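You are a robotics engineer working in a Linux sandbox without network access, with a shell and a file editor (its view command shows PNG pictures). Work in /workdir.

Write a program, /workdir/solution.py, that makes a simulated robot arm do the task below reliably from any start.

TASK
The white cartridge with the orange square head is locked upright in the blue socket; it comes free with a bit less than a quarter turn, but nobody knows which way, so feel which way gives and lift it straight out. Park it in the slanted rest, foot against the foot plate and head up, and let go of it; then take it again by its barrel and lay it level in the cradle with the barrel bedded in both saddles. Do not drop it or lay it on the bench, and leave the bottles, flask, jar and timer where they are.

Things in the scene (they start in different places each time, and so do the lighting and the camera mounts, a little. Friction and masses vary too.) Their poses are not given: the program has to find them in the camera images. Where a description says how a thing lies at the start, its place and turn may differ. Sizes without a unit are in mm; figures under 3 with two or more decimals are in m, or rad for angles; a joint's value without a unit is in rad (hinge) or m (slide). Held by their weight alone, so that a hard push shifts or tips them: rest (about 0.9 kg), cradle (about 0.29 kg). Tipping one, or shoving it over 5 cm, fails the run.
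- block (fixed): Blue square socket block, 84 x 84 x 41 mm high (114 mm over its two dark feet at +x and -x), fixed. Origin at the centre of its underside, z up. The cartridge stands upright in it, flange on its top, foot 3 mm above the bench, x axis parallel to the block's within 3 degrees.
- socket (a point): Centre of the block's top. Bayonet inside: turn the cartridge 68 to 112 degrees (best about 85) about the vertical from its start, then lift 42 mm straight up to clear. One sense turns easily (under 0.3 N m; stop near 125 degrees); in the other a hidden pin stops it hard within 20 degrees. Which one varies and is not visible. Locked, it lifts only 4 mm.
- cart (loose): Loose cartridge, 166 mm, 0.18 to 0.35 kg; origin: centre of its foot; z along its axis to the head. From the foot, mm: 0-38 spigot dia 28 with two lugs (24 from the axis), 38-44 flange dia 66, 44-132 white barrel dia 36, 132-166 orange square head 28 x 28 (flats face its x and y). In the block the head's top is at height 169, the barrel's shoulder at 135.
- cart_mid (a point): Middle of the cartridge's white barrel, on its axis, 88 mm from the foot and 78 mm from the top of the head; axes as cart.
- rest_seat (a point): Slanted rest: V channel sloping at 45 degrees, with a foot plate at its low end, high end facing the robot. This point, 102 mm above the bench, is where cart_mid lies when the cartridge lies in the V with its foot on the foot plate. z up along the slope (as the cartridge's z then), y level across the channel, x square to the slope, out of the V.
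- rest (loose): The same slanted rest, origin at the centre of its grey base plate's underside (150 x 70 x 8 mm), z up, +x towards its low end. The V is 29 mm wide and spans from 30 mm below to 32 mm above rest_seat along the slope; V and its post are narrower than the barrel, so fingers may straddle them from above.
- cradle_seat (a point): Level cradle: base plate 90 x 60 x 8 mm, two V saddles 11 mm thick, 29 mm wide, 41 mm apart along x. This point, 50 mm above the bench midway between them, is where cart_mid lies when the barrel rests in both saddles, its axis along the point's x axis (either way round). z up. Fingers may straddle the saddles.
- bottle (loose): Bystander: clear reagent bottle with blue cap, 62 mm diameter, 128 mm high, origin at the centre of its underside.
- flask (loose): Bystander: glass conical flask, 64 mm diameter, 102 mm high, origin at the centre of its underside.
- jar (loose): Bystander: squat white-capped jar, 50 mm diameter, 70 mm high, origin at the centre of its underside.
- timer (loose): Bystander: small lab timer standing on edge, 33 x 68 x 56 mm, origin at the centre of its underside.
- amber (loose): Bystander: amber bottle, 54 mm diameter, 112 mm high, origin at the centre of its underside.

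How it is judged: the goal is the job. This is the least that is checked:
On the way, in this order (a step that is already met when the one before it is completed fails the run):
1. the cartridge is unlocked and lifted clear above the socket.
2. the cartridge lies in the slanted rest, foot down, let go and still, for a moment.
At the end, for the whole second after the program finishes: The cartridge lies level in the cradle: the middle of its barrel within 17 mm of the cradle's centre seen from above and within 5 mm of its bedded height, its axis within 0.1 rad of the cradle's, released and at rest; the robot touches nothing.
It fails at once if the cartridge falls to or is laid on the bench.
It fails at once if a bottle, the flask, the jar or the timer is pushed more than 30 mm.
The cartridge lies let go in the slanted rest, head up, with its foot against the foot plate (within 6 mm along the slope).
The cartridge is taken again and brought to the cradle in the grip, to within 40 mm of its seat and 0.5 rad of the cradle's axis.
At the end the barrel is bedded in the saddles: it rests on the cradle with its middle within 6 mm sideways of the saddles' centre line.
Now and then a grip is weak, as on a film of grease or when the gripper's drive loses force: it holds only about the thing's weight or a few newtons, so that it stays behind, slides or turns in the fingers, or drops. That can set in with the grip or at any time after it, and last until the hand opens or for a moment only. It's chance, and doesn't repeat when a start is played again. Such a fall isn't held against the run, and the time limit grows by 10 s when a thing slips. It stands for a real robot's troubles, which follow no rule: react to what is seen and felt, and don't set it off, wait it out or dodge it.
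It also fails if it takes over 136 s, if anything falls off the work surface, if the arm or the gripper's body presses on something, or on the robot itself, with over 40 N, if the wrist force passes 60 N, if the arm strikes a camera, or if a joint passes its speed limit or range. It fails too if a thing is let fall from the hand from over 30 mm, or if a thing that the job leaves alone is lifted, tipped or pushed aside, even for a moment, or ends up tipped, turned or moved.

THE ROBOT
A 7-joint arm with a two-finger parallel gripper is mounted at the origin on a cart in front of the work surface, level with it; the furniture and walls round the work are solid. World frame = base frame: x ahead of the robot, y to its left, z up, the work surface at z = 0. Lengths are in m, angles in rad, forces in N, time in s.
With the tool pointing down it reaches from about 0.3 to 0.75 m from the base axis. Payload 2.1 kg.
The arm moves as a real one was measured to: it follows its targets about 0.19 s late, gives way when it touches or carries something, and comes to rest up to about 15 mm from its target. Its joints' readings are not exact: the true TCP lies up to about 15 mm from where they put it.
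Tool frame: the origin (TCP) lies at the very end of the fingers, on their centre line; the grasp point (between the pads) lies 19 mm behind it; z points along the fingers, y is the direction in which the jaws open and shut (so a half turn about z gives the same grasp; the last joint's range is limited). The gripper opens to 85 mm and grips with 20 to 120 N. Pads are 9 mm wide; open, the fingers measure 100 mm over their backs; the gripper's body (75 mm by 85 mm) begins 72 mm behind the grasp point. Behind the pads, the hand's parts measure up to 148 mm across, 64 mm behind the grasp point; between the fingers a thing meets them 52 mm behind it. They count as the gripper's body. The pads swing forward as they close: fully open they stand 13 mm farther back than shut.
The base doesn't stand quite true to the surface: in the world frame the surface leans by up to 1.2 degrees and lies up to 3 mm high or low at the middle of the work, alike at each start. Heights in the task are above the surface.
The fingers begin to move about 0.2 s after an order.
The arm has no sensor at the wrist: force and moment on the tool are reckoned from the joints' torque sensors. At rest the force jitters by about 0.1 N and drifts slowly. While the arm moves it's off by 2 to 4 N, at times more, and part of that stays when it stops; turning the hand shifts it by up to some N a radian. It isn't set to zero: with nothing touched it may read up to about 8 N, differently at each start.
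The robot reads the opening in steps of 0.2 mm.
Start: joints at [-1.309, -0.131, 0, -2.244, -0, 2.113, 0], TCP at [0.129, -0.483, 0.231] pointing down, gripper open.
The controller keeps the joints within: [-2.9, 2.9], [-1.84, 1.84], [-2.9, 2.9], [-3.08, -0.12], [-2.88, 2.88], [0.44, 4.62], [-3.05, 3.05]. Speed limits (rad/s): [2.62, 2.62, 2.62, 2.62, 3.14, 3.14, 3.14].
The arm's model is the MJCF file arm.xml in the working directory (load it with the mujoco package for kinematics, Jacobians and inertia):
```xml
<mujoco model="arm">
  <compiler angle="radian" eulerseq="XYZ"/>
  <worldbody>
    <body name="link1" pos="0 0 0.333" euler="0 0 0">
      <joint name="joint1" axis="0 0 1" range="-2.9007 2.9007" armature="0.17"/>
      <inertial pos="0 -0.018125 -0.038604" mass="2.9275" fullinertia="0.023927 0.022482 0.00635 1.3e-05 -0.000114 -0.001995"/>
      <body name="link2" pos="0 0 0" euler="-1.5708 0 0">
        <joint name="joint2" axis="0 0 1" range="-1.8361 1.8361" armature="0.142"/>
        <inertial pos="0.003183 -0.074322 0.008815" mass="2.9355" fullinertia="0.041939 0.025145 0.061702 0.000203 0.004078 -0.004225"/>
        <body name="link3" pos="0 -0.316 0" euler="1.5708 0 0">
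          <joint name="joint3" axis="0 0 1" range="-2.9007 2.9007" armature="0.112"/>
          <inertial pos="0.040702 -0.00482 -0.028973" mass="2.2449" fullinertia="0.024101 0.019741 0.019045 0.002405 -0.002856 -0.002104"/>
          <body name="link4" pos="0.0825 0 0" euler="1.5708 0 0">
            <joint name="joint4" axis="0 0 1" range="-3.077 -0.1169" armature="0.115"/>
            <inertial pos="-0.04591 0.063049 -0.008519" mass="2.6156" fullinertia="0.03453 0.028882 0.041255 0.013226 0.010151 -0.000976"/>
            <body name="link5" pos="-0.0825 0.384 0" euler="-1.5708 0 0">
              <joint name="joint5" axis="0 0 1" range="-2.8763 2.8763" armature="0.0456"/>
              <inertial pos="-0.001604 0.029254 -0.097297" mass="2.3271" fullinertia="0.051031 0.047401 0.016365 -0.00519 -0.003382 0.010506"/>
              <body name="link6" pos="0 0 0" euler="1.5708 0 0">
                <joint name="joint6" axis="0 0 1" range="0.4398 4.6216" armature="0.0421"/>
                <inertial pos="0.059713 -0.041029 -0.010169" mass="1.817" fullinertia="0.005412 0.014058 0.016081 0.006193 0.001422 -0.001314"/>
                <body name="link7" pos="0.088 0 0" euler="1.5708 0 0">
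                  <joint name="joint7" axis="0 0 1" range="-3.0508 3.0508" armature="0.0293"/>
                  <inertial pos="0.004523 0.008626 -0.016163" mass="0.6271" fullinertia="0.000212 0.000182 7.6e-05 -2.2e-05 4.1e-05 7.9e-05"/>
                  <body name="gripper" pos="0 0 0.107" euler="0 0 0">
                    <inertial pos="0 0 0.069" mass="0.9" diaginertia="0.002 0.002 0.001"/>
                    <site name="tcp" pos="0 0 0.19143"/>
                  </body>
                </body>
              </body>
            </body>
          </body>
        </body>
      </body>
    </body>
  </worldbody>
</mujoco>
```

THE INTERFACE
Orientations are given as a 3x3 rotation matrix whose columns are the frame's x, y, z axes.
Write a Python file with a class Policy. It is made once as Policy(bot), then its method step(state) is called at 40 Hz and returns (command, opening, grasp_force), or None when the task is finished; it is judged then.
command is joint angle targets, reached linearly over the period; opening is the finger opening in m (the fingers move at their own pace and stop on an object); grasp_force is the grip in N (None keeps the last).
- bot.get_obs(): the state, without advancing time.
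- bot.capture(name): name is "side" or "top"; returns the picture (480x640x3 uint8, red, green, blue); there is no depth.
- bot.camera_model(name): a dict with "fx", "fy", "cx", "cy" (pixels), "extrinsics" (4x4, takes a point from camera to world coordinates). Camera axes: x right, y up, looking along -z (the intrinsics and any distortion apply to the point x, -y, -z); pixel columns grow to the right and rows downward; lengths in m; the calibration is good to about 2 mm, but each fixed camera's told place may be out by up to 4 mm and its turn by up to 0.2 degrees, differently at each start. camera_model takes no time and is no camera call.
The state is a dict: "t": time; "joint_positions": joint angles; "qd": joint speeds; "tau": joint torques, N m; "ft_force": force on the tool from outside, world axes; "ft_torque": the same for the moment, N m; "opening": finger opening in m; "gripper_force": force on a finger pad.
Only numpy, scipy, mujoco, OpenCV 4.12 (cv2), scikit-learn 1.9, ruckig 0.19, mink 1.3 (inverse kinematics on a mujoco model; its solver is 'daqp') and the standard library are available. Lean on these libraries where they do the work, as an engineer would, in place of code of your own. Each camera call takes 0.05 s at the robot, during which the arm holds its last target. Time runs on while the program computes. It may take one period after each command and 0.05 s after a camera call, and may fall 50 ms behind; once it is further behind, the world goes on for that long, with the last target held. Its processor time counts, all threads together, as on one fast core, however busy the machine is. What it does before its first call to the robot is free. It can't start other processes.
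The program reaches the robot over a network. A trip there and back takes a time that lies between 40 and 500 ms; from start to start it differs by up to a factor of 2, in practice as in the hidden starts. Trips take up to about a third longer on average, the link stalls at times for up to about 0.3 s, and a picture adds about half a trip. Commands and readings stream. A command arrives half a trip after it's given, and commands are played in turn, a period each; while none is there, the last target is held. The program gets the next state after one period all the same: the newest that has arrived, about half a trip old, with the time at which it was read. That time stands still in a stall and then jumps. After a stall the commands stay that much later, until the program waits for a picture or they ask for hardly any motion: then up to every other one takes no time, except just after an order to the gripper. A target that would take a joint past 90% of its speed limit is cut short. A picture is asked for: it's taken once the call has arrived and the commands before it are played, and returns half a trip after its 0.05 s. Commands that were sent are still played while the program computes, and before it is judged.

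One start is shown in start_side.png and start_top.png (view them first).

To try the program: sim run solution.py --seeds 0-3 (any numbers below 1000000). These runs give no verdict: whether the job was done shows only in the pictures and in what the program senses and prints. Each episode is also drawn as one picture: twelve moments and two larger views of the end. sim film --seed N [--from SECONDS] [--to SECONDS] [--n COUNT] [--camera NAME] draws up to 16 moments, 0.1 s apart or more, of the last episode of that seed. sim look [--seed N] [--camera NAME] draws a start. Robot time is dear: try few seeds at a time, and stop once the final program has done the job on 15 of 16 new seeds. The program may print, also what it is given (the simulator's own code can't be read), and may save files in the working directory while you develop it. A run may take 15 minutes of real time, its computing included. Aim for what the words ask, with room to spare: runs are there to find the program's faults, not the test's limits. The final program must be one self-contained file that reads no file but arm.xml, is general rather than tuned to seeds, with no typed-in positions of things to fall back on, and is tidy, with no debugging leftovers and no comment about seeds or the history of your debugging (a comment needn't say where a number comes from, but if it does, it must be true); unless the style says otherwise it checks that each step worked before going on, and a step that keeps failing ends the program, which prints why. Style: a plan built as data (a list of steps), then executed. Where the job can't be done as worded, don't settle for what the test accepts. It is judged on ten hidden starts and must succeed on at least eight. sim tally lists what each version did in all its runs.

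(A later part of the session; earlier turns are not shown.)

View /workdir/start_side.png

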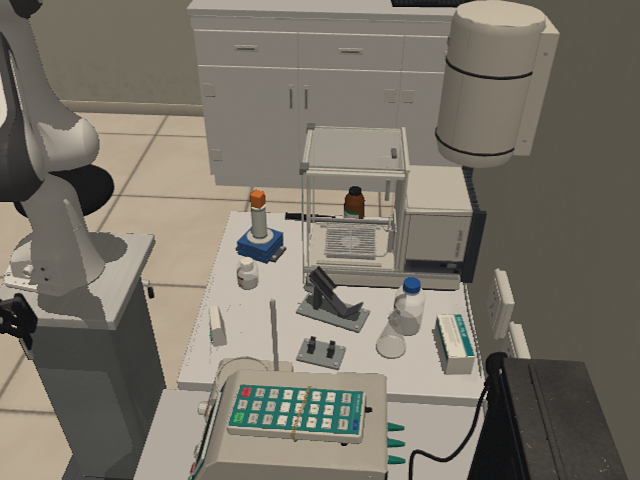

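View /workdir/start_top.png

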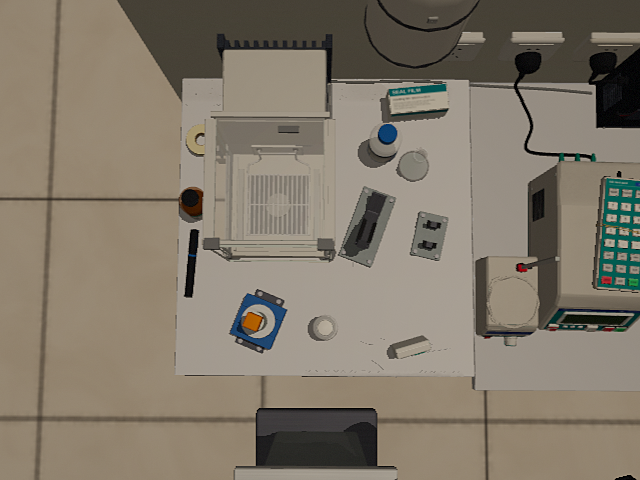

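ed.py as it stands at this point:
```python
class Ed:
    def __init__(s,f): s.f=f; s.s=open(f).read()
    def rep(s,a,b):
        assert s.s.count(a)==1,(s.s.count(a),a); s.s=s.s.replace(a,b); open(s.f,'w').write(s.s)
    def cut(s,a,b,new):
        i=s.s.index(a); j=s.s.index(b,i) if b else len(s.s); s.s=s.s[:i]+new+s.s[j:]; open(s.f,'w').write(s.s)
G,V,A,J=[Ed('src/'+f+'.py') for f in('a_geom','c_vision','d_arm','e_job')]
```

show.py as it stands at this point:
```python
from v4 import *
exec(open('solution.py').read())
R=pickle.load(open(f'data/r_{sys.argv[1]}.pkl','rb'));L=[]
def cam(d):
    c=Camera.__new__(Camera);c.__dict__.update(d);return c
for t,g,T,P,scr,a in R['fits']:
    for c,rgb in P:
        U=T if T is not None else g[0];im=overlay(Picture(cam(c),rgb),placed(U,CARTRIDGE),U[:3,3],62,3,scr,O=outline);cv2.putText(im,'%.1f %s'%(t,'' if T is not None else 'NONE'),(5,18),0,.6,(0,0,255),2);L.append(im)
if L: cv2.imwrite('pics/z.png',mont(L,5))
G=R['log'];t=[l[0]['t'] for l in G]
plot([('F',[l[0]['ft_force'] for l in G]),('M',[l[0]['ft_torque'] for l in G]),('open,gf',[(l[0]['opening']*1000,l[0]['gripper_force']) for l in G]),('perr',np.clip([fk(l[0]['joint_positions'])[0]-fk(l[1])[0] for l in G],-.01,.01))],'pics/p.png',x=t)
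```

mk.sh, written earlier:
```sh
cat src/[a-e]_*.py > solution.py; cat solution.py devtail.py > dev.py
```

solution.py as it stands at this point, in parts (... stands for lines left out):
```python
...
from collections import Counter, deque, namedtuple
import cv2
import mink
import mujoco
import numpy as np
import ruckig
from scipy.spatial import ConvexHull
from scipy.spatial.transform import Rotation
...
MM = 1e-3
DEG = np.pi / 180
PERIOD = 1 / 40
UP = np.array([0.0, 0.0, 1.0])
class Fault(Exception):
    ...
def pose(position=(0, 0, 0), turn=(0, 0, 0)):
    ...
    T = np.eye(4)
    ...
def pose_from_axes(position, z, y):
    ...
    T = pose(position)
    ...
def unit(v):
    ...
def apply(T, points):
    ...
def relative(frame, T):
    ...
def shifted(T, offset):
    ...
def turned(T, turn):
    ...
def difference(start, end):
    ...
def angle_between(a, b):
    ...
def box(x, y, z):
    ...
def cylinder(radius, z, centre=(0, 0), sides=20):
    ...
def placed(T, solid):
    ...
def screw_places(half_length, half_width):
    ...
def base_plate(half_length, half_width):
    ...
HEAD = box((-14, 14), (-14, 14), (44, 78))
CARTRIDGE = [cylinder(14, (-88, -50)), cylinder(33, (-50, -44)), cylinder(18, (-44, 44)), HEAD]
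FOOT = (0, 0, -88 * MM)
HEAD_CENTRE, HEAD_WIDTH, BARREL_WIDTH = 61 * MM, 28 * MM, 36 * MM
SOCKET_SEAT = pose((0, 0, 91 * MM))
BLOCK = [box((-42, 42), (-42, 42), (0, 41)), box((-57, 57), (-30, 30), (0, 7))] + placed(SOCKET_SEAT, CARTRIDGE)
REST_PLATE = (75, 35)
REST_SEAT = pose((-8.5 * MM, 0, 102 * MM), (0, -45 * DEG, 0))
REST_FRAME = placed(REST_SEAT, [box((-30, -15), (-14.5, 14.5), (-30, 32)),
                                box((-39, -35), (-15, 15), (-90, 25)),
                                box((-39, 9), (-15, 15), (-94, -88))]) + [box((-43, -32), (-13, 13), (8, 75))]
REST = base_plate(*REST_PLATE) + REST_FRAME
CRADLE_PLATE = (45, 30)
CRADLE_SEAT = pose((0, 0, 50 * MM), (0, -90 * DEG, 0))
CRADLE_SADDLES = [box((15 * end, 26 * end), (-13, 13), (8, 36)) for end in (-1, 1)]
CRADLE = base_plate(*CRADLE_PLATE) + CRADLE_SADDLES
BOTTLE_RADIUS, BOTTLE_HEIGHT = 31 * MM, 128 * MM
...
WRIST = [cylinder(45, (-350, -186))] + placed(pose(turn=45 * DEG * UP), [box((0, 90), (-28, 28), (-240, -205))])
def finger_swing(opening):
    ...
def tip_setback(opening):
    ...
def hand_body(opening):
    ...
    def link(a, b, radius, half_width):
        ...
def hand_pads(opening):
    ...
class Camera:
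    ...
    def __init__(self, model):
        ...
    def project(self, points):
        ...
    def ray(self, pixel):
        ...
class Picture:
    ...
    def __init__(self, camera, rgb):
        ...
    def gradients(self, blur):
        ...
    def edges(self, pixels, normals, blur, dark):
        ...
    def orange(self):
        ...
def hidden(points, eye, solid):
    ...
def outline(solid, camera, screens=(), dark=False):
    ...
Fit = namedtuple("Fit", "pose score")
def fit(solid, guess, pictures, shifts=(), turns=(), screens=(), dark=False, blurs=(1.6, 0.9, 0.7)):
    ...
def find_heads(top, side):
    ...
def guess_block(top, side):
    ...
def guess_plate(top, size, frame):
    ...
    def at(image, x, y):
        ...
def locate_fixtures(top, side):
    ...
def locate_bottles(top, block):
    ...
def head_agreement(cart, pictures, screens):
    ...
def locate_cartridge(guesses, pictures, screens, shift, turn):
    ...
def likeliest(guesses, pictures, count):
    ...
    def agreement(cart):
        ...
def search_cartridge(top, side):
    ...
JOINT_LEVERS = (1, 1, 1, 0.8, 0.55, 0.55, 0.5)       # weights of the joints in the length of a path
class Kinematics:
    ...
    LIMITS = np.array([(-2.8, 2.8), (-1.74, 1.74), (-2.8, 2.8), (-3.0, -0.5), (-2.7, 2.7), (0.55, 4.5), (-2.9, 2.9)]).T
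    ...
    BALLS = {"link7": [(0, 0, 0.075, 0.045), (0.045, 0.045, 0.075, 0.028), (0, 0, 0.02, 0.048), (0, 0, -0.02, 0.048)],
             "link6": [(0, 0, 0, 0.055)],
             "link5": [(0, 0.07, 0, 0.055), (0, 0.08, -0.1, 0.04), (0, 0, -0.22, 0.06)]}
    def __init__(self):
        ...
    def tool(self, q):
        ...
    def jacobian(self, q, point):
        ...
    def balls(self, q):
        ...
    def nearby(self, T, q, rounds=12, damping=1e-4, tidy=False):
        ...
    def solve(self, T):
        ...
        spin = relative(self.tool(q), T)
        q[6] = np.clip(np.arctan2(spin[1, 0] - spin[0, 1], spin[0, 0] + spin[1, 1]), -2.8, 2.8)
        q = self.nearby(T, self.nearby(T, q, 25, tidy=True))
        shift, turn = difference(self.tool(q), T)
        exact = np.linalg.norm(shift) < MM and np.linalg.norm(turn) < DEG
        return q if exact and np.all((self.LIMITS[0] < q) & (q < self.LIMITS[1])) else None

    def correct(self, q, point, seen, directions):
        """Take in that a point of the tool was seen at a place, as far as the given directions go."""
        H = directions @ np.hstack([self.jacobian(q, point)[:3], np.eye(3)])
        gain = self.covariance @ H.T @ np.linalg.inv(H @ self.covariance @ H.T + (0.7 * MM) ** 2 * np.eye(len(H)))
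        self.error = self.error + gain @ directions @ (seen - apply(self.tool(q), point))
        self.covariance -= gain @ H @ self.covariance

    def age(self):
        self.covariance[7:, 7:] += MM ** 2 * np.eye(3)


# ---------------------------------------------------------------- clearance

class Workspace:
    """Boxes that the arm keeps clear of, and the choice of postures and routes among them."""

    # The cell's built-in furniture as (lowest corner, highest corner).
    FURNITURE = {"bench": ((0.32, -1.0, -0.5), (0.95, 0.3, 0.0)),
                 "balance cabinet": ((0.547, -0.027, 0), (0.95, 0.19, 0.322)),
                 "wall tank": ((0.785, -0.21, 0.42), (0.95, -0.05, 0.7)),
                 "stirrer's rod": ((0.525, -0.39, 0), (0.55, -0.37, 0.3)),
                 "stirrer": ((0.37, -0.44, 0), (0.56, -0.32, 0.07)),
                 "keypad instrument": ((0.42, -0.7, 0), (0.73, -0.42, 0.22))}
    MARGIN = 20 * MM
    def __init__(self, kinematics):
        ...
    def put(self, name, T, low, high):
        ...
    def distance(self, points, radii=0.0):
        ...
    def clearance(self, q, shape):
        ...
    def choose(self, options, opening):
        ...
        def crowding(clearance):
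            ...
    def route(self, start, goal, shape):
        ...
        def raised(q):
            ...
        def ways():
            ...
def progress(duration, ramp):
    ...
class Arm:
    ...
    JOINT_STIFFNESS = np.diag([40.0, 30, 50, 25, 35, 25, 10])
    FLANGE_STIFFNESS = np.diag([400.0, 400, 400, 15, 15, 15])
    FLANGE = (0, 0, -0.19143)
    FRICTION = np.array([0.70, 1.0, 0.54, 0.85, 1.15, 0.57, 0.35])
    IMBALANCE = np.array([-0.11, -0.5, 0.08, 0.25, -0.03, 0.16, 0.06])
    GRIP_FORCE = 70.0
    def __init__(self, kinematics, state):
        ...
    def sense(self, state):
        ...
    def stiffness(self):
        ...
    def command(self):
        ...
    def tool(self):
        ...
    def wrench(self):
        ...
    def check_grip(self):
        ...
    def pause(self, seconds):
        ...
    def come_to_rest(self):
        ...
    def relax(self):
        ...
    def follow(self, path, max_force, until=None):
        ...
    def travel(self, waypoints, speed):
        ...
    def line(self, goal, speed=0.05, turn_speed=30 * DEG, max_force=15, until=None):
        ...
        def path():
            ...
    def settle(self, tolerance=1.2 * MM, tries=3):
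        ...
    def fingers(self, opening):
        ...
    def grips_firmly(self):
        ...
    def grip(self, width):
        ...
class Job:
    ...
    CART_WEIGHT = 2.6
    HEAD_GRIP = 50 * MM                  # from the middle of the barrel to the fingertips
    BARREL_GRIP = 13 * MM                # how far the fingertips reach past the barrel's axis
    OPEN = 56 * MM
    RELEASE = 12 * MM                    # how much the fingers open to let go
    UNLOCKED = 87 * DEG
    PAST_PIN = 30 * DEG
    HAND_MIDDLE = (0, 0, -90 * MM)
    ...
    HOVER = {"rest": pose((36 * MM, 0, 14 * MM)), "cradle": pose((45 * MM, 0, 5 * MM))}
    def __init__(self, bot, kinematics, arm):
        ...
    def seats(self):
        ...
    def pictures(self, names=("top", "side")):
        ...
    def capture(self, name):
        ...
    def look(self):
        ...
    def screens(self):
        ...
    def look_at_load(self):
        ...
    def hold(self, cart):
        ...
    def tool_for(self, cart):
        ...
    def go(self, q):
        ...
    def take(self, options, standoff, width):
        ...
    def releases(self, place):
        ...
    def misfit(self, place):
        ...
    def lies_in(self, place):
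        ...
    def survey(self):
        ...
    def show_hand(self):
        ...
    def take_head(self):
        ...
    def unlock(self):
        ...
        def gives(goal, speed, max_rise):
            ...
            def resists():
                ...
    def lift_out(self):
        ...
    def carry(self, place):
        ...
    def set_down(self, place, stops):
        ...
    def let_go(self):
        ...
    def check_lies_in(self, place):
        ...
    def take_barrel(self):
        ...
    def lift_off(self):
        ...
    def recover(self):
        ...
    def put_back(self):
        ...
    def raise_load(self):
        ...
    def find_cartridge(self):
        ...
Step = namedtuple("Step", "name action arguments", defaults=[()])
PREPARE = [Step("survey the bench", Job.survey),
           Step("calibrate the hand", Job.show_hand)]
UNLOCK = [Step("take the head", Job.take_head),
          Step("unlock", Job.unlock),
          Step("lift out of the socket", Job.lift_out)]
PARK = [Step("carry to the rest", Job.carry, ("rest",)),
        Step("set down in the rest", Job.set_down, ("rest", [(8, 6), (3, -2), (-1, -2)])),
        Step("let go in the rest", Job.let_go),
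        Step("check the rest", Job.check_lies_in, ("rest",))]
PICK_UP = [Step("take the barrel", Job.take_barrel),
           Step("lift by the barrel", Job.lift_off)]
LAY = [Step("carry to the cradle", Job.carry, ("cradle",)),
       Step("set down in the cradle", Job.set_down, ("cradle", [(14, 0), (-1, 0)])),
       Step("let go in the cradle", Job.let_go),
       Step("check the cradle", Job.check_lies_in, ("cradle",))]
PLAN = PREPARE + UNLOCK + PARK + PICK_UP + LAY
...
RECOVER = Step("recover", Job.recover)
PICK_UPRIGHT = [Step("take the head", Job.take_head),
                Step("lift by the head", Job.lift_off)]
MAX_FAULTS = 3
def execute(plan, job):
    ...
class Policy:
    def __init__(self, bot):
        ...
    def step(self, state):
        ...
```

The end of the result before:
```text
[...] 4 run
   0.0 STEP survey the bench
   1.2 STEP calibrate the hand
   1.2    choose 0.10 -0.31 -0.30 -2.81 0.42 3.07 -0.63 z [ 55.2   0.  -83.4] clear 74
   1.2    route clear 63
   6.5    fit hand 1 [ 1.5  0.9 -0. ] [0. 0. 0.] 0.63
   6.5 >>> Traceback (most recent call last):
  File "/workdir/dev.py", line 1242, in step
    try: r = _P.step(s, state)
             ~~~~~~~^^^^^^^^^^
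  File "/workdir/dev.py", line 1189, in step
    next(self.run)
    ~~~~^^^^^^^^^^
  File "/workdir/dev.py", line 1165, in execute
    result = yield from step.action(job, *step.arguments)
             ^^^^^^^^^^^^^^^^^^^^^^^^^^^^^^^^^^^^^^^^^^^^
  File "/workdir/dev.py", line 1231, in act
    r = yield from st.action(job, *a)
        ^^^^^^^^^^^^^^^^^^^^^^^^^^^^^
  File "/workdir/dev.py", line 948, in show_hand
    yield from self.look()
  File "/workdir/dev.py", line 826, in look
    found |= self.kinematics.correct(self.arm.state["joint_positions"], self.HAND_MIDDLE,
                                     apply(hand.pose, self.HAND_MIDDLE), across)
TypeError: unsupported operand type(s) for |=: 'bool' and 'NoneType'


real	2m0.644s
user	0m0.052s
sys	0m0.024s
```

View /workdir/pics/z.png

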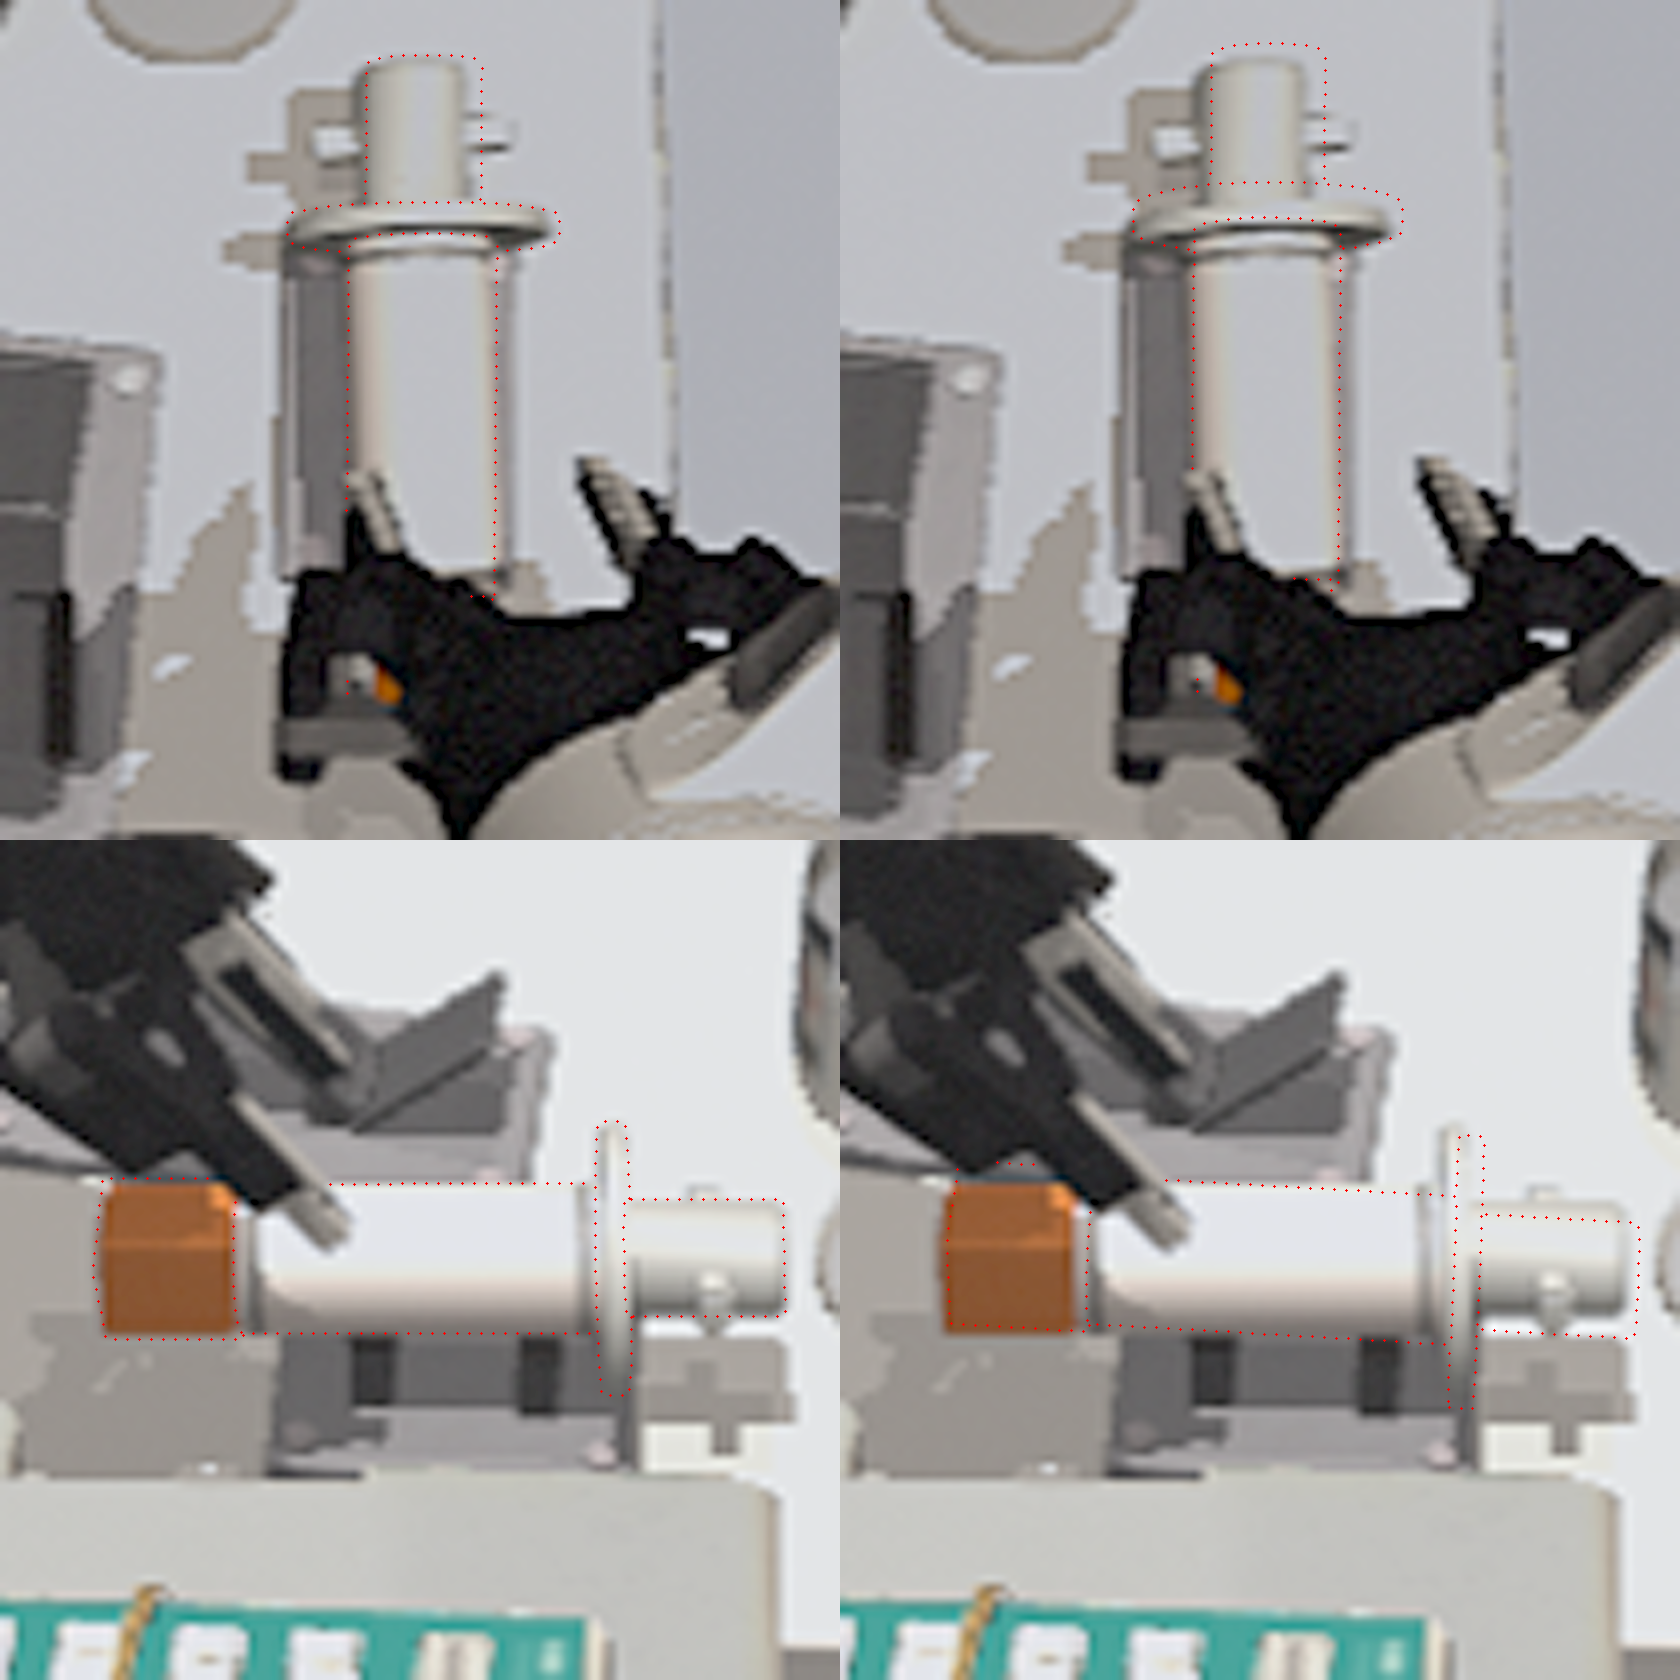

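```bash
cd /workdir; python - <<'E'
from ed import *
A.cut("    def correct","    def age",'''    def correct(self, q, point, seen, directions):
        """Take in where a point of the tool was seen, along some directions. Returns whether that was credible."""
        H = directions @ np.hstack([self.jacobian(q, point)[:3], np.eye(3)])
        surprise = directions @ (seen - apply(self.tool(q), point))
        weight = np.linalg.inv(H @ self.covariance @ H.T + (0.7 * MM) ** 2 * np.eye(len(H)))
        if surprise @ weight @ surprise > 5 ** 2:
            return False
        gain = self.covariance @ H.T @ weight
        self.error = self.error + gain @ surprise
        self.covariance -= gain @ H @ self.covariance
        return True

''')
E
sh mk.sh; time sim run dev.py --seeds 9-10; cat data/r_45499.txt; python show.py 47116; cp pics/z.png pics/z2.png;  python show.py 45499
```

View /workdir/pics/z.png

```text
seed 9: ran (84.43 s, 8.59 s of it while the program computed)
  peaks (forces smoothed over 0.04 s; joint_speed as a share of its limit): {'wrist_N': 6.68, 'joint_speed': 0.34}
  printed:
       misfit rest [ 0.6  1.  -0.3] 0.1 deg setback 6
       misfit cradle [-0.1 -1.2 -0.7] 1.8 deg setback 6
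    done: the cartridge lies in the cradle
    key 45499
seed 10: ran (75.93 s, 7.57 s of it while the program computed)
  peaks (forces smoothed over 0.04 s; joint_speed as a share of its limit): {'wrist_N': 5.52, 'joint_speed': 0.35}
  printed:
       misfit rest [ 2.5 -0.6 -0.2] 0.7 deg setback 6
    51.9 s, lift by the barrel: the cartridge is not to be seen in the hand
    54.3 s, recover: the cartridge is not to be seen in the hand
    57.1 s, recover: the cartridge is not to be seen in the hand
       misfit cradle [1.  0.5 1.4] 0.2 deg setback 6
    done: the cartridge lies in the cradle
    key 47116
seed 9 drawn, picture: /workdir/pics/film_21_9.png
seed 10 drawn, picture: /workdir/pics/film_21_10.png
2 run
   0.0 STEP survey the bench
   1.2 STEP calibrate the hand
   1.2    choose 0.10 -0.31 -0.30 -2.81 0.42 3.07 -0.63 z [ 55.2   0.  -83.4] clear 74
   1.2    route clear 63
   7.6    fit hand 1 [ 1.6  0.9 -0. ] [0. 0. 0.] 0.63
   7.6    fit hand 1 [ 0.6 -4.1 -5.6] [0. 0. 0.] 0.60
   7.6 STEP take the head
   8.3    choose 0.15 -0.17 0.00 -2.52 -0.00 2.36 -0.12 z [   0.   -0. -100.] clear 36
   8.3    route clear 67
  10.6    fit hand 1 [1.2 1.9 2.6] [0. 0. 0.] 0.57
  13.3    at rest [ 0.6 -0.7 -0.8] [-0.  -0.1 -0.2] W [-2.2 -0.3 -0.4  0.  -0.1  0.1]
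  13.8    at rest [ 0.7 -0.6 -0.8] [-0.  -0.1 -0.1] W [-2.2 -0.4 -0.5  0.  -0.1  0.1]
  14.3    at rest [ 0.8 -0.6  0.6] [-0.  -0.2 -0. ] W [-2.1 -0.4 -1.  -0.  -0.1  0.1]
  15.1    held [ 0.1 -0.7 51.8] [   0.3    0.1 -100. ] open 25.5 F 71 twist 0
  15.1 STEP unlock
  19.2    at rest [-0.7 -0.1  1.5] [ 0.  -0.1 -0.1] W [-3.2  0.8  0.2 -0.2  0.1 -0.1]
  22.0    at rest [-0.7 -0.3  1.7] [ 0.1 -0.1 -0.1] W [-3.9  0.8 -1.2 -0.2 -0.1 -0.4]
  22.0    held [ 0.1 -0.7 51.8] [   0.3    0.1 -100. ] open 25.5 F 71 twist 87
  22.0 STEP lift out of the socket
  24.1    fit hand 1 [ 0.3 -0.7 -1.1] [0. 0. 0.] 0.59
  24.1    fit cart 1 [-0.1  0.   3.3] [-0.   0.1  2.2] 0.64
  24.1    fit cart 1 [-0.1  0.   3.3] [-0.   0.1  2.2] 0.64
  24.1    head agreement 1.00
  26.0    held [ 0.1 -0.1 48.4] [   0.2    0.2 -100. ] open 25.5 F 71 twist 87
  26.0 STEP carry to the rest
  26.0    choose -0.67 0.27 0.14 -2.48 -0.39 3.55 -1.42 z [ 68.1 -19.6 -70.6] clear 93
  26.0    route clear 34
  31.4    fit hand 1 [-1.2  1.  -0.3] [0. 0. 0.] 0.57
  31.4    fit hand 1 [ 0.5 -0.5 -0.5] [0. 0. 0.] 0.61
  31.4    fit cart 2 [ 1.7  1.  -1.5] [-1.4  0.5  2.2] 0.52
  31.4    fit cart 2 [ 1.7  1.  -1.5] [-1.4  0.5  2.2] 0.52
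  31.4    head agreement 0.91
  32.6    held [ 1.5 -0.2 50.4] [  -0.7    0.2 -100. ] open 25.5 F 71 twist 87
  32.6 STEP set down in the rest
  34.3    at rest [0.7 0.5 1.1] [ 0.3 -0.1 -0.2] W [-3.6  0.1 -3.8  0.5  1.4 -0.2]
  35.0    at rest [ 0.4 -0.2  1.2] [ 0.  -0.1 -0.1] W [-3.1  0.2 -4.3  0.5  1.3 -0.2]
  35.5    at rest [ 0.3 -0.1  1. ] [ 0.  -0.  -0.1] W [-3.2  0.2 -4.3  0.5  1.3 -0.2]
  37.6    at rest [ 0.7 -0.1  2.6] [-0.1 -0.2  0. ] W [-3.7  1.  -0.6  0.3  0.7 -0.2]
  37.6    held [ 1.5 -0.2 50.4] [  -0.7    0.2 -100. ] open 25.5 F 71 twist 87
  37.6    misfit rest [ 1.5  0.1 -0.7] 0.2 deg setback 6
  37.6 STEP let go in the rest
  39.7 STEP check the rest
  41.0    fit cart 2 [1.  0.8 0.1] [-3.7  1.   4. ] 0.50
  41.0    fit cart 2 [-0.6  1.1 -0.4] [-4.1  1.3  4.4] 0.50
  41.0    head agreement 1.00
  41.0 >>>    misfit rest [ 0.6  1.  -0.3] 0.1 deg setback 6
  41.0 STEP take the barrel
  41.0    choose -0.39 0.65 -0.00 -1.48 -0.01 2.05 -0.11 z [ -8.2   2.4 -99.6] clear 78
  41.0    route clear 81
  45.1    fit hand 1 [2.5 1.1 1.2] [0. 0. 0.] 0.58
  47.7    at rest [ 0.4 -0.  -0.9] [-0.1 -0.   0. ] W [-0.6  0.7  0.1 -0.  -0.1  0. ]
  48.5    held [ -3.2  -2.1 -14.7] [-76.3   0.4 -64.6] open 32.7 F 71 twist 87
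  48.5 STEP lift by the barrel
  50.7    fit hand 1 [0.1 0.7 0.7] [0. 0. 0.] 0.54
  50.7    fit cart 1 [0.4 0.1 0.7] [-3.8  0.6  3.8] 0.56
  50.7    fit cart 1 [0.4 0.1 0.7] [-3.8  0.6  3.8] 0.56
  50.7    head agreement 0.91
  50.7    held [ -2.9  -0.2 -15.4] [-77.    0.  -63.9] open 32.7 F 71 twist 87
  50.7 STEP carry to the cradle
  50.7    choose -1.46 0.92 0.99 -2.45 -0.46 3.33 -0.17 z [ 63.9  38.4 -66.6] clear 19
  50.7    route clear 16
  58.4    fit hand 1 [ 1.1 -0.3  0.1] [0. 0. 0.] 0.61
  58.4    fit hand 1 [-1.3  1.5  1.8] [0. 0. 0.] 0.64
  58.4    fit cart 2 [-1.2  0.4 -0.8] [-22.5  -1.9  -1.1] 0.43
  58.4    fit cart 2 [-0.1  0.2 -0.1] [58.3 -1.9 18.4] 0.45
  58.4    head agreement 0.58
  58.4    choose -0.44 0.37 0.20 -2.24 1.39 2.65 -1.34 z [ 49.6  40.6 -76.8] clear 21
  58.4    route clear 16
  66.6    fit hand 1 [-0.4  0.1 -0. ] [0. 0. 0.] 0.34
  66.6    fit hand 1 [-1.1 -1.  -1.1] [0. 0. 0.] 0.61
  66.6    fit cart 2 [ 0.8 -0.4  1. ] [-41.4   1.4   1. ] 0.41
  66.6    fit cart 2 [-0.8  0.8 -1.1] [-7.3 -8.1 -2.6] 0.45
  66.6    head agreement 0.57
  66.6    choose -1.52 1.00 1.07 -2.41 -0.29 3.19 -0.31 z [ 60.2  45.5 -65.6] clear 23
  66.6    route clear 16
  74.0    fit hand 1 [ 0.2  0.7 -0. ] [0. 0. 0.] 0.57
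  74.0    fit hand 1 [-0.2 -0.3 -0.3] [0. 0. 0.] 0.67
  74.0    fit cart 2 [ 0.1 -1.   1.6] [-27.2  -2.4  -1.4] 0.44
  74.0    fit cart 2 [ 0.1 -1.   1.6] [-27.2  -2.4  -1.4] 0.44
  74.0    head agreement 0.65
  74.7    held [ -3.3  -0.1 -16.1] [-82.7   1.5 -56.1] open 32.7 F 71 twist 87
  74.7 STEP set down in the cradle
  76.4    at rest [ 0.6 -1.6  0.3] [-0.7  0.2  0.1] W [-1.9 -0.2 -1.2 -0.8  1.1  0.1]
  77.4    at rest [ 0.  -0.8 -0.5] [-0.3  0.1  0. ] W [-1.7 -0.1 -0.9 -0.8  1.1  0.1]
  79.2    at rest [-0.  -0.8  0.7] [-0.3  0.   0. ] W [-3.1  0.6  1.3 -0.5  0.8  0.2]
  79.2    held [ -3.3  -0.1 -16.1] [-82.7   1.5 -56.1] open 32.7 F 71 twist 87
  79.2    misfit cradle [-0.2 -0.8  0. ] 0.1 deg setback 6
  79.2 STEP let go in the cradle
  81.3 STEP check the cradle
  82.6    fit cart 2 [ 0.7 -1.2 -0.1] [16.2 -0.1  1.8] 0.52
  82.6    fit cart 2 [ 0.9 -0.4  0.1] [-19.3  -0.5   1.8] 0.52
  82.6    head agreement 0.97
  82.6 >>>    misfit cradle [-0.1 -1.2 -0.7] 1.8 deg setback 6
  82.6 >>> done: the cartridge lies in the cradle

real	3m28.369s
user	0m0.039s
sys	0m0.023s
```

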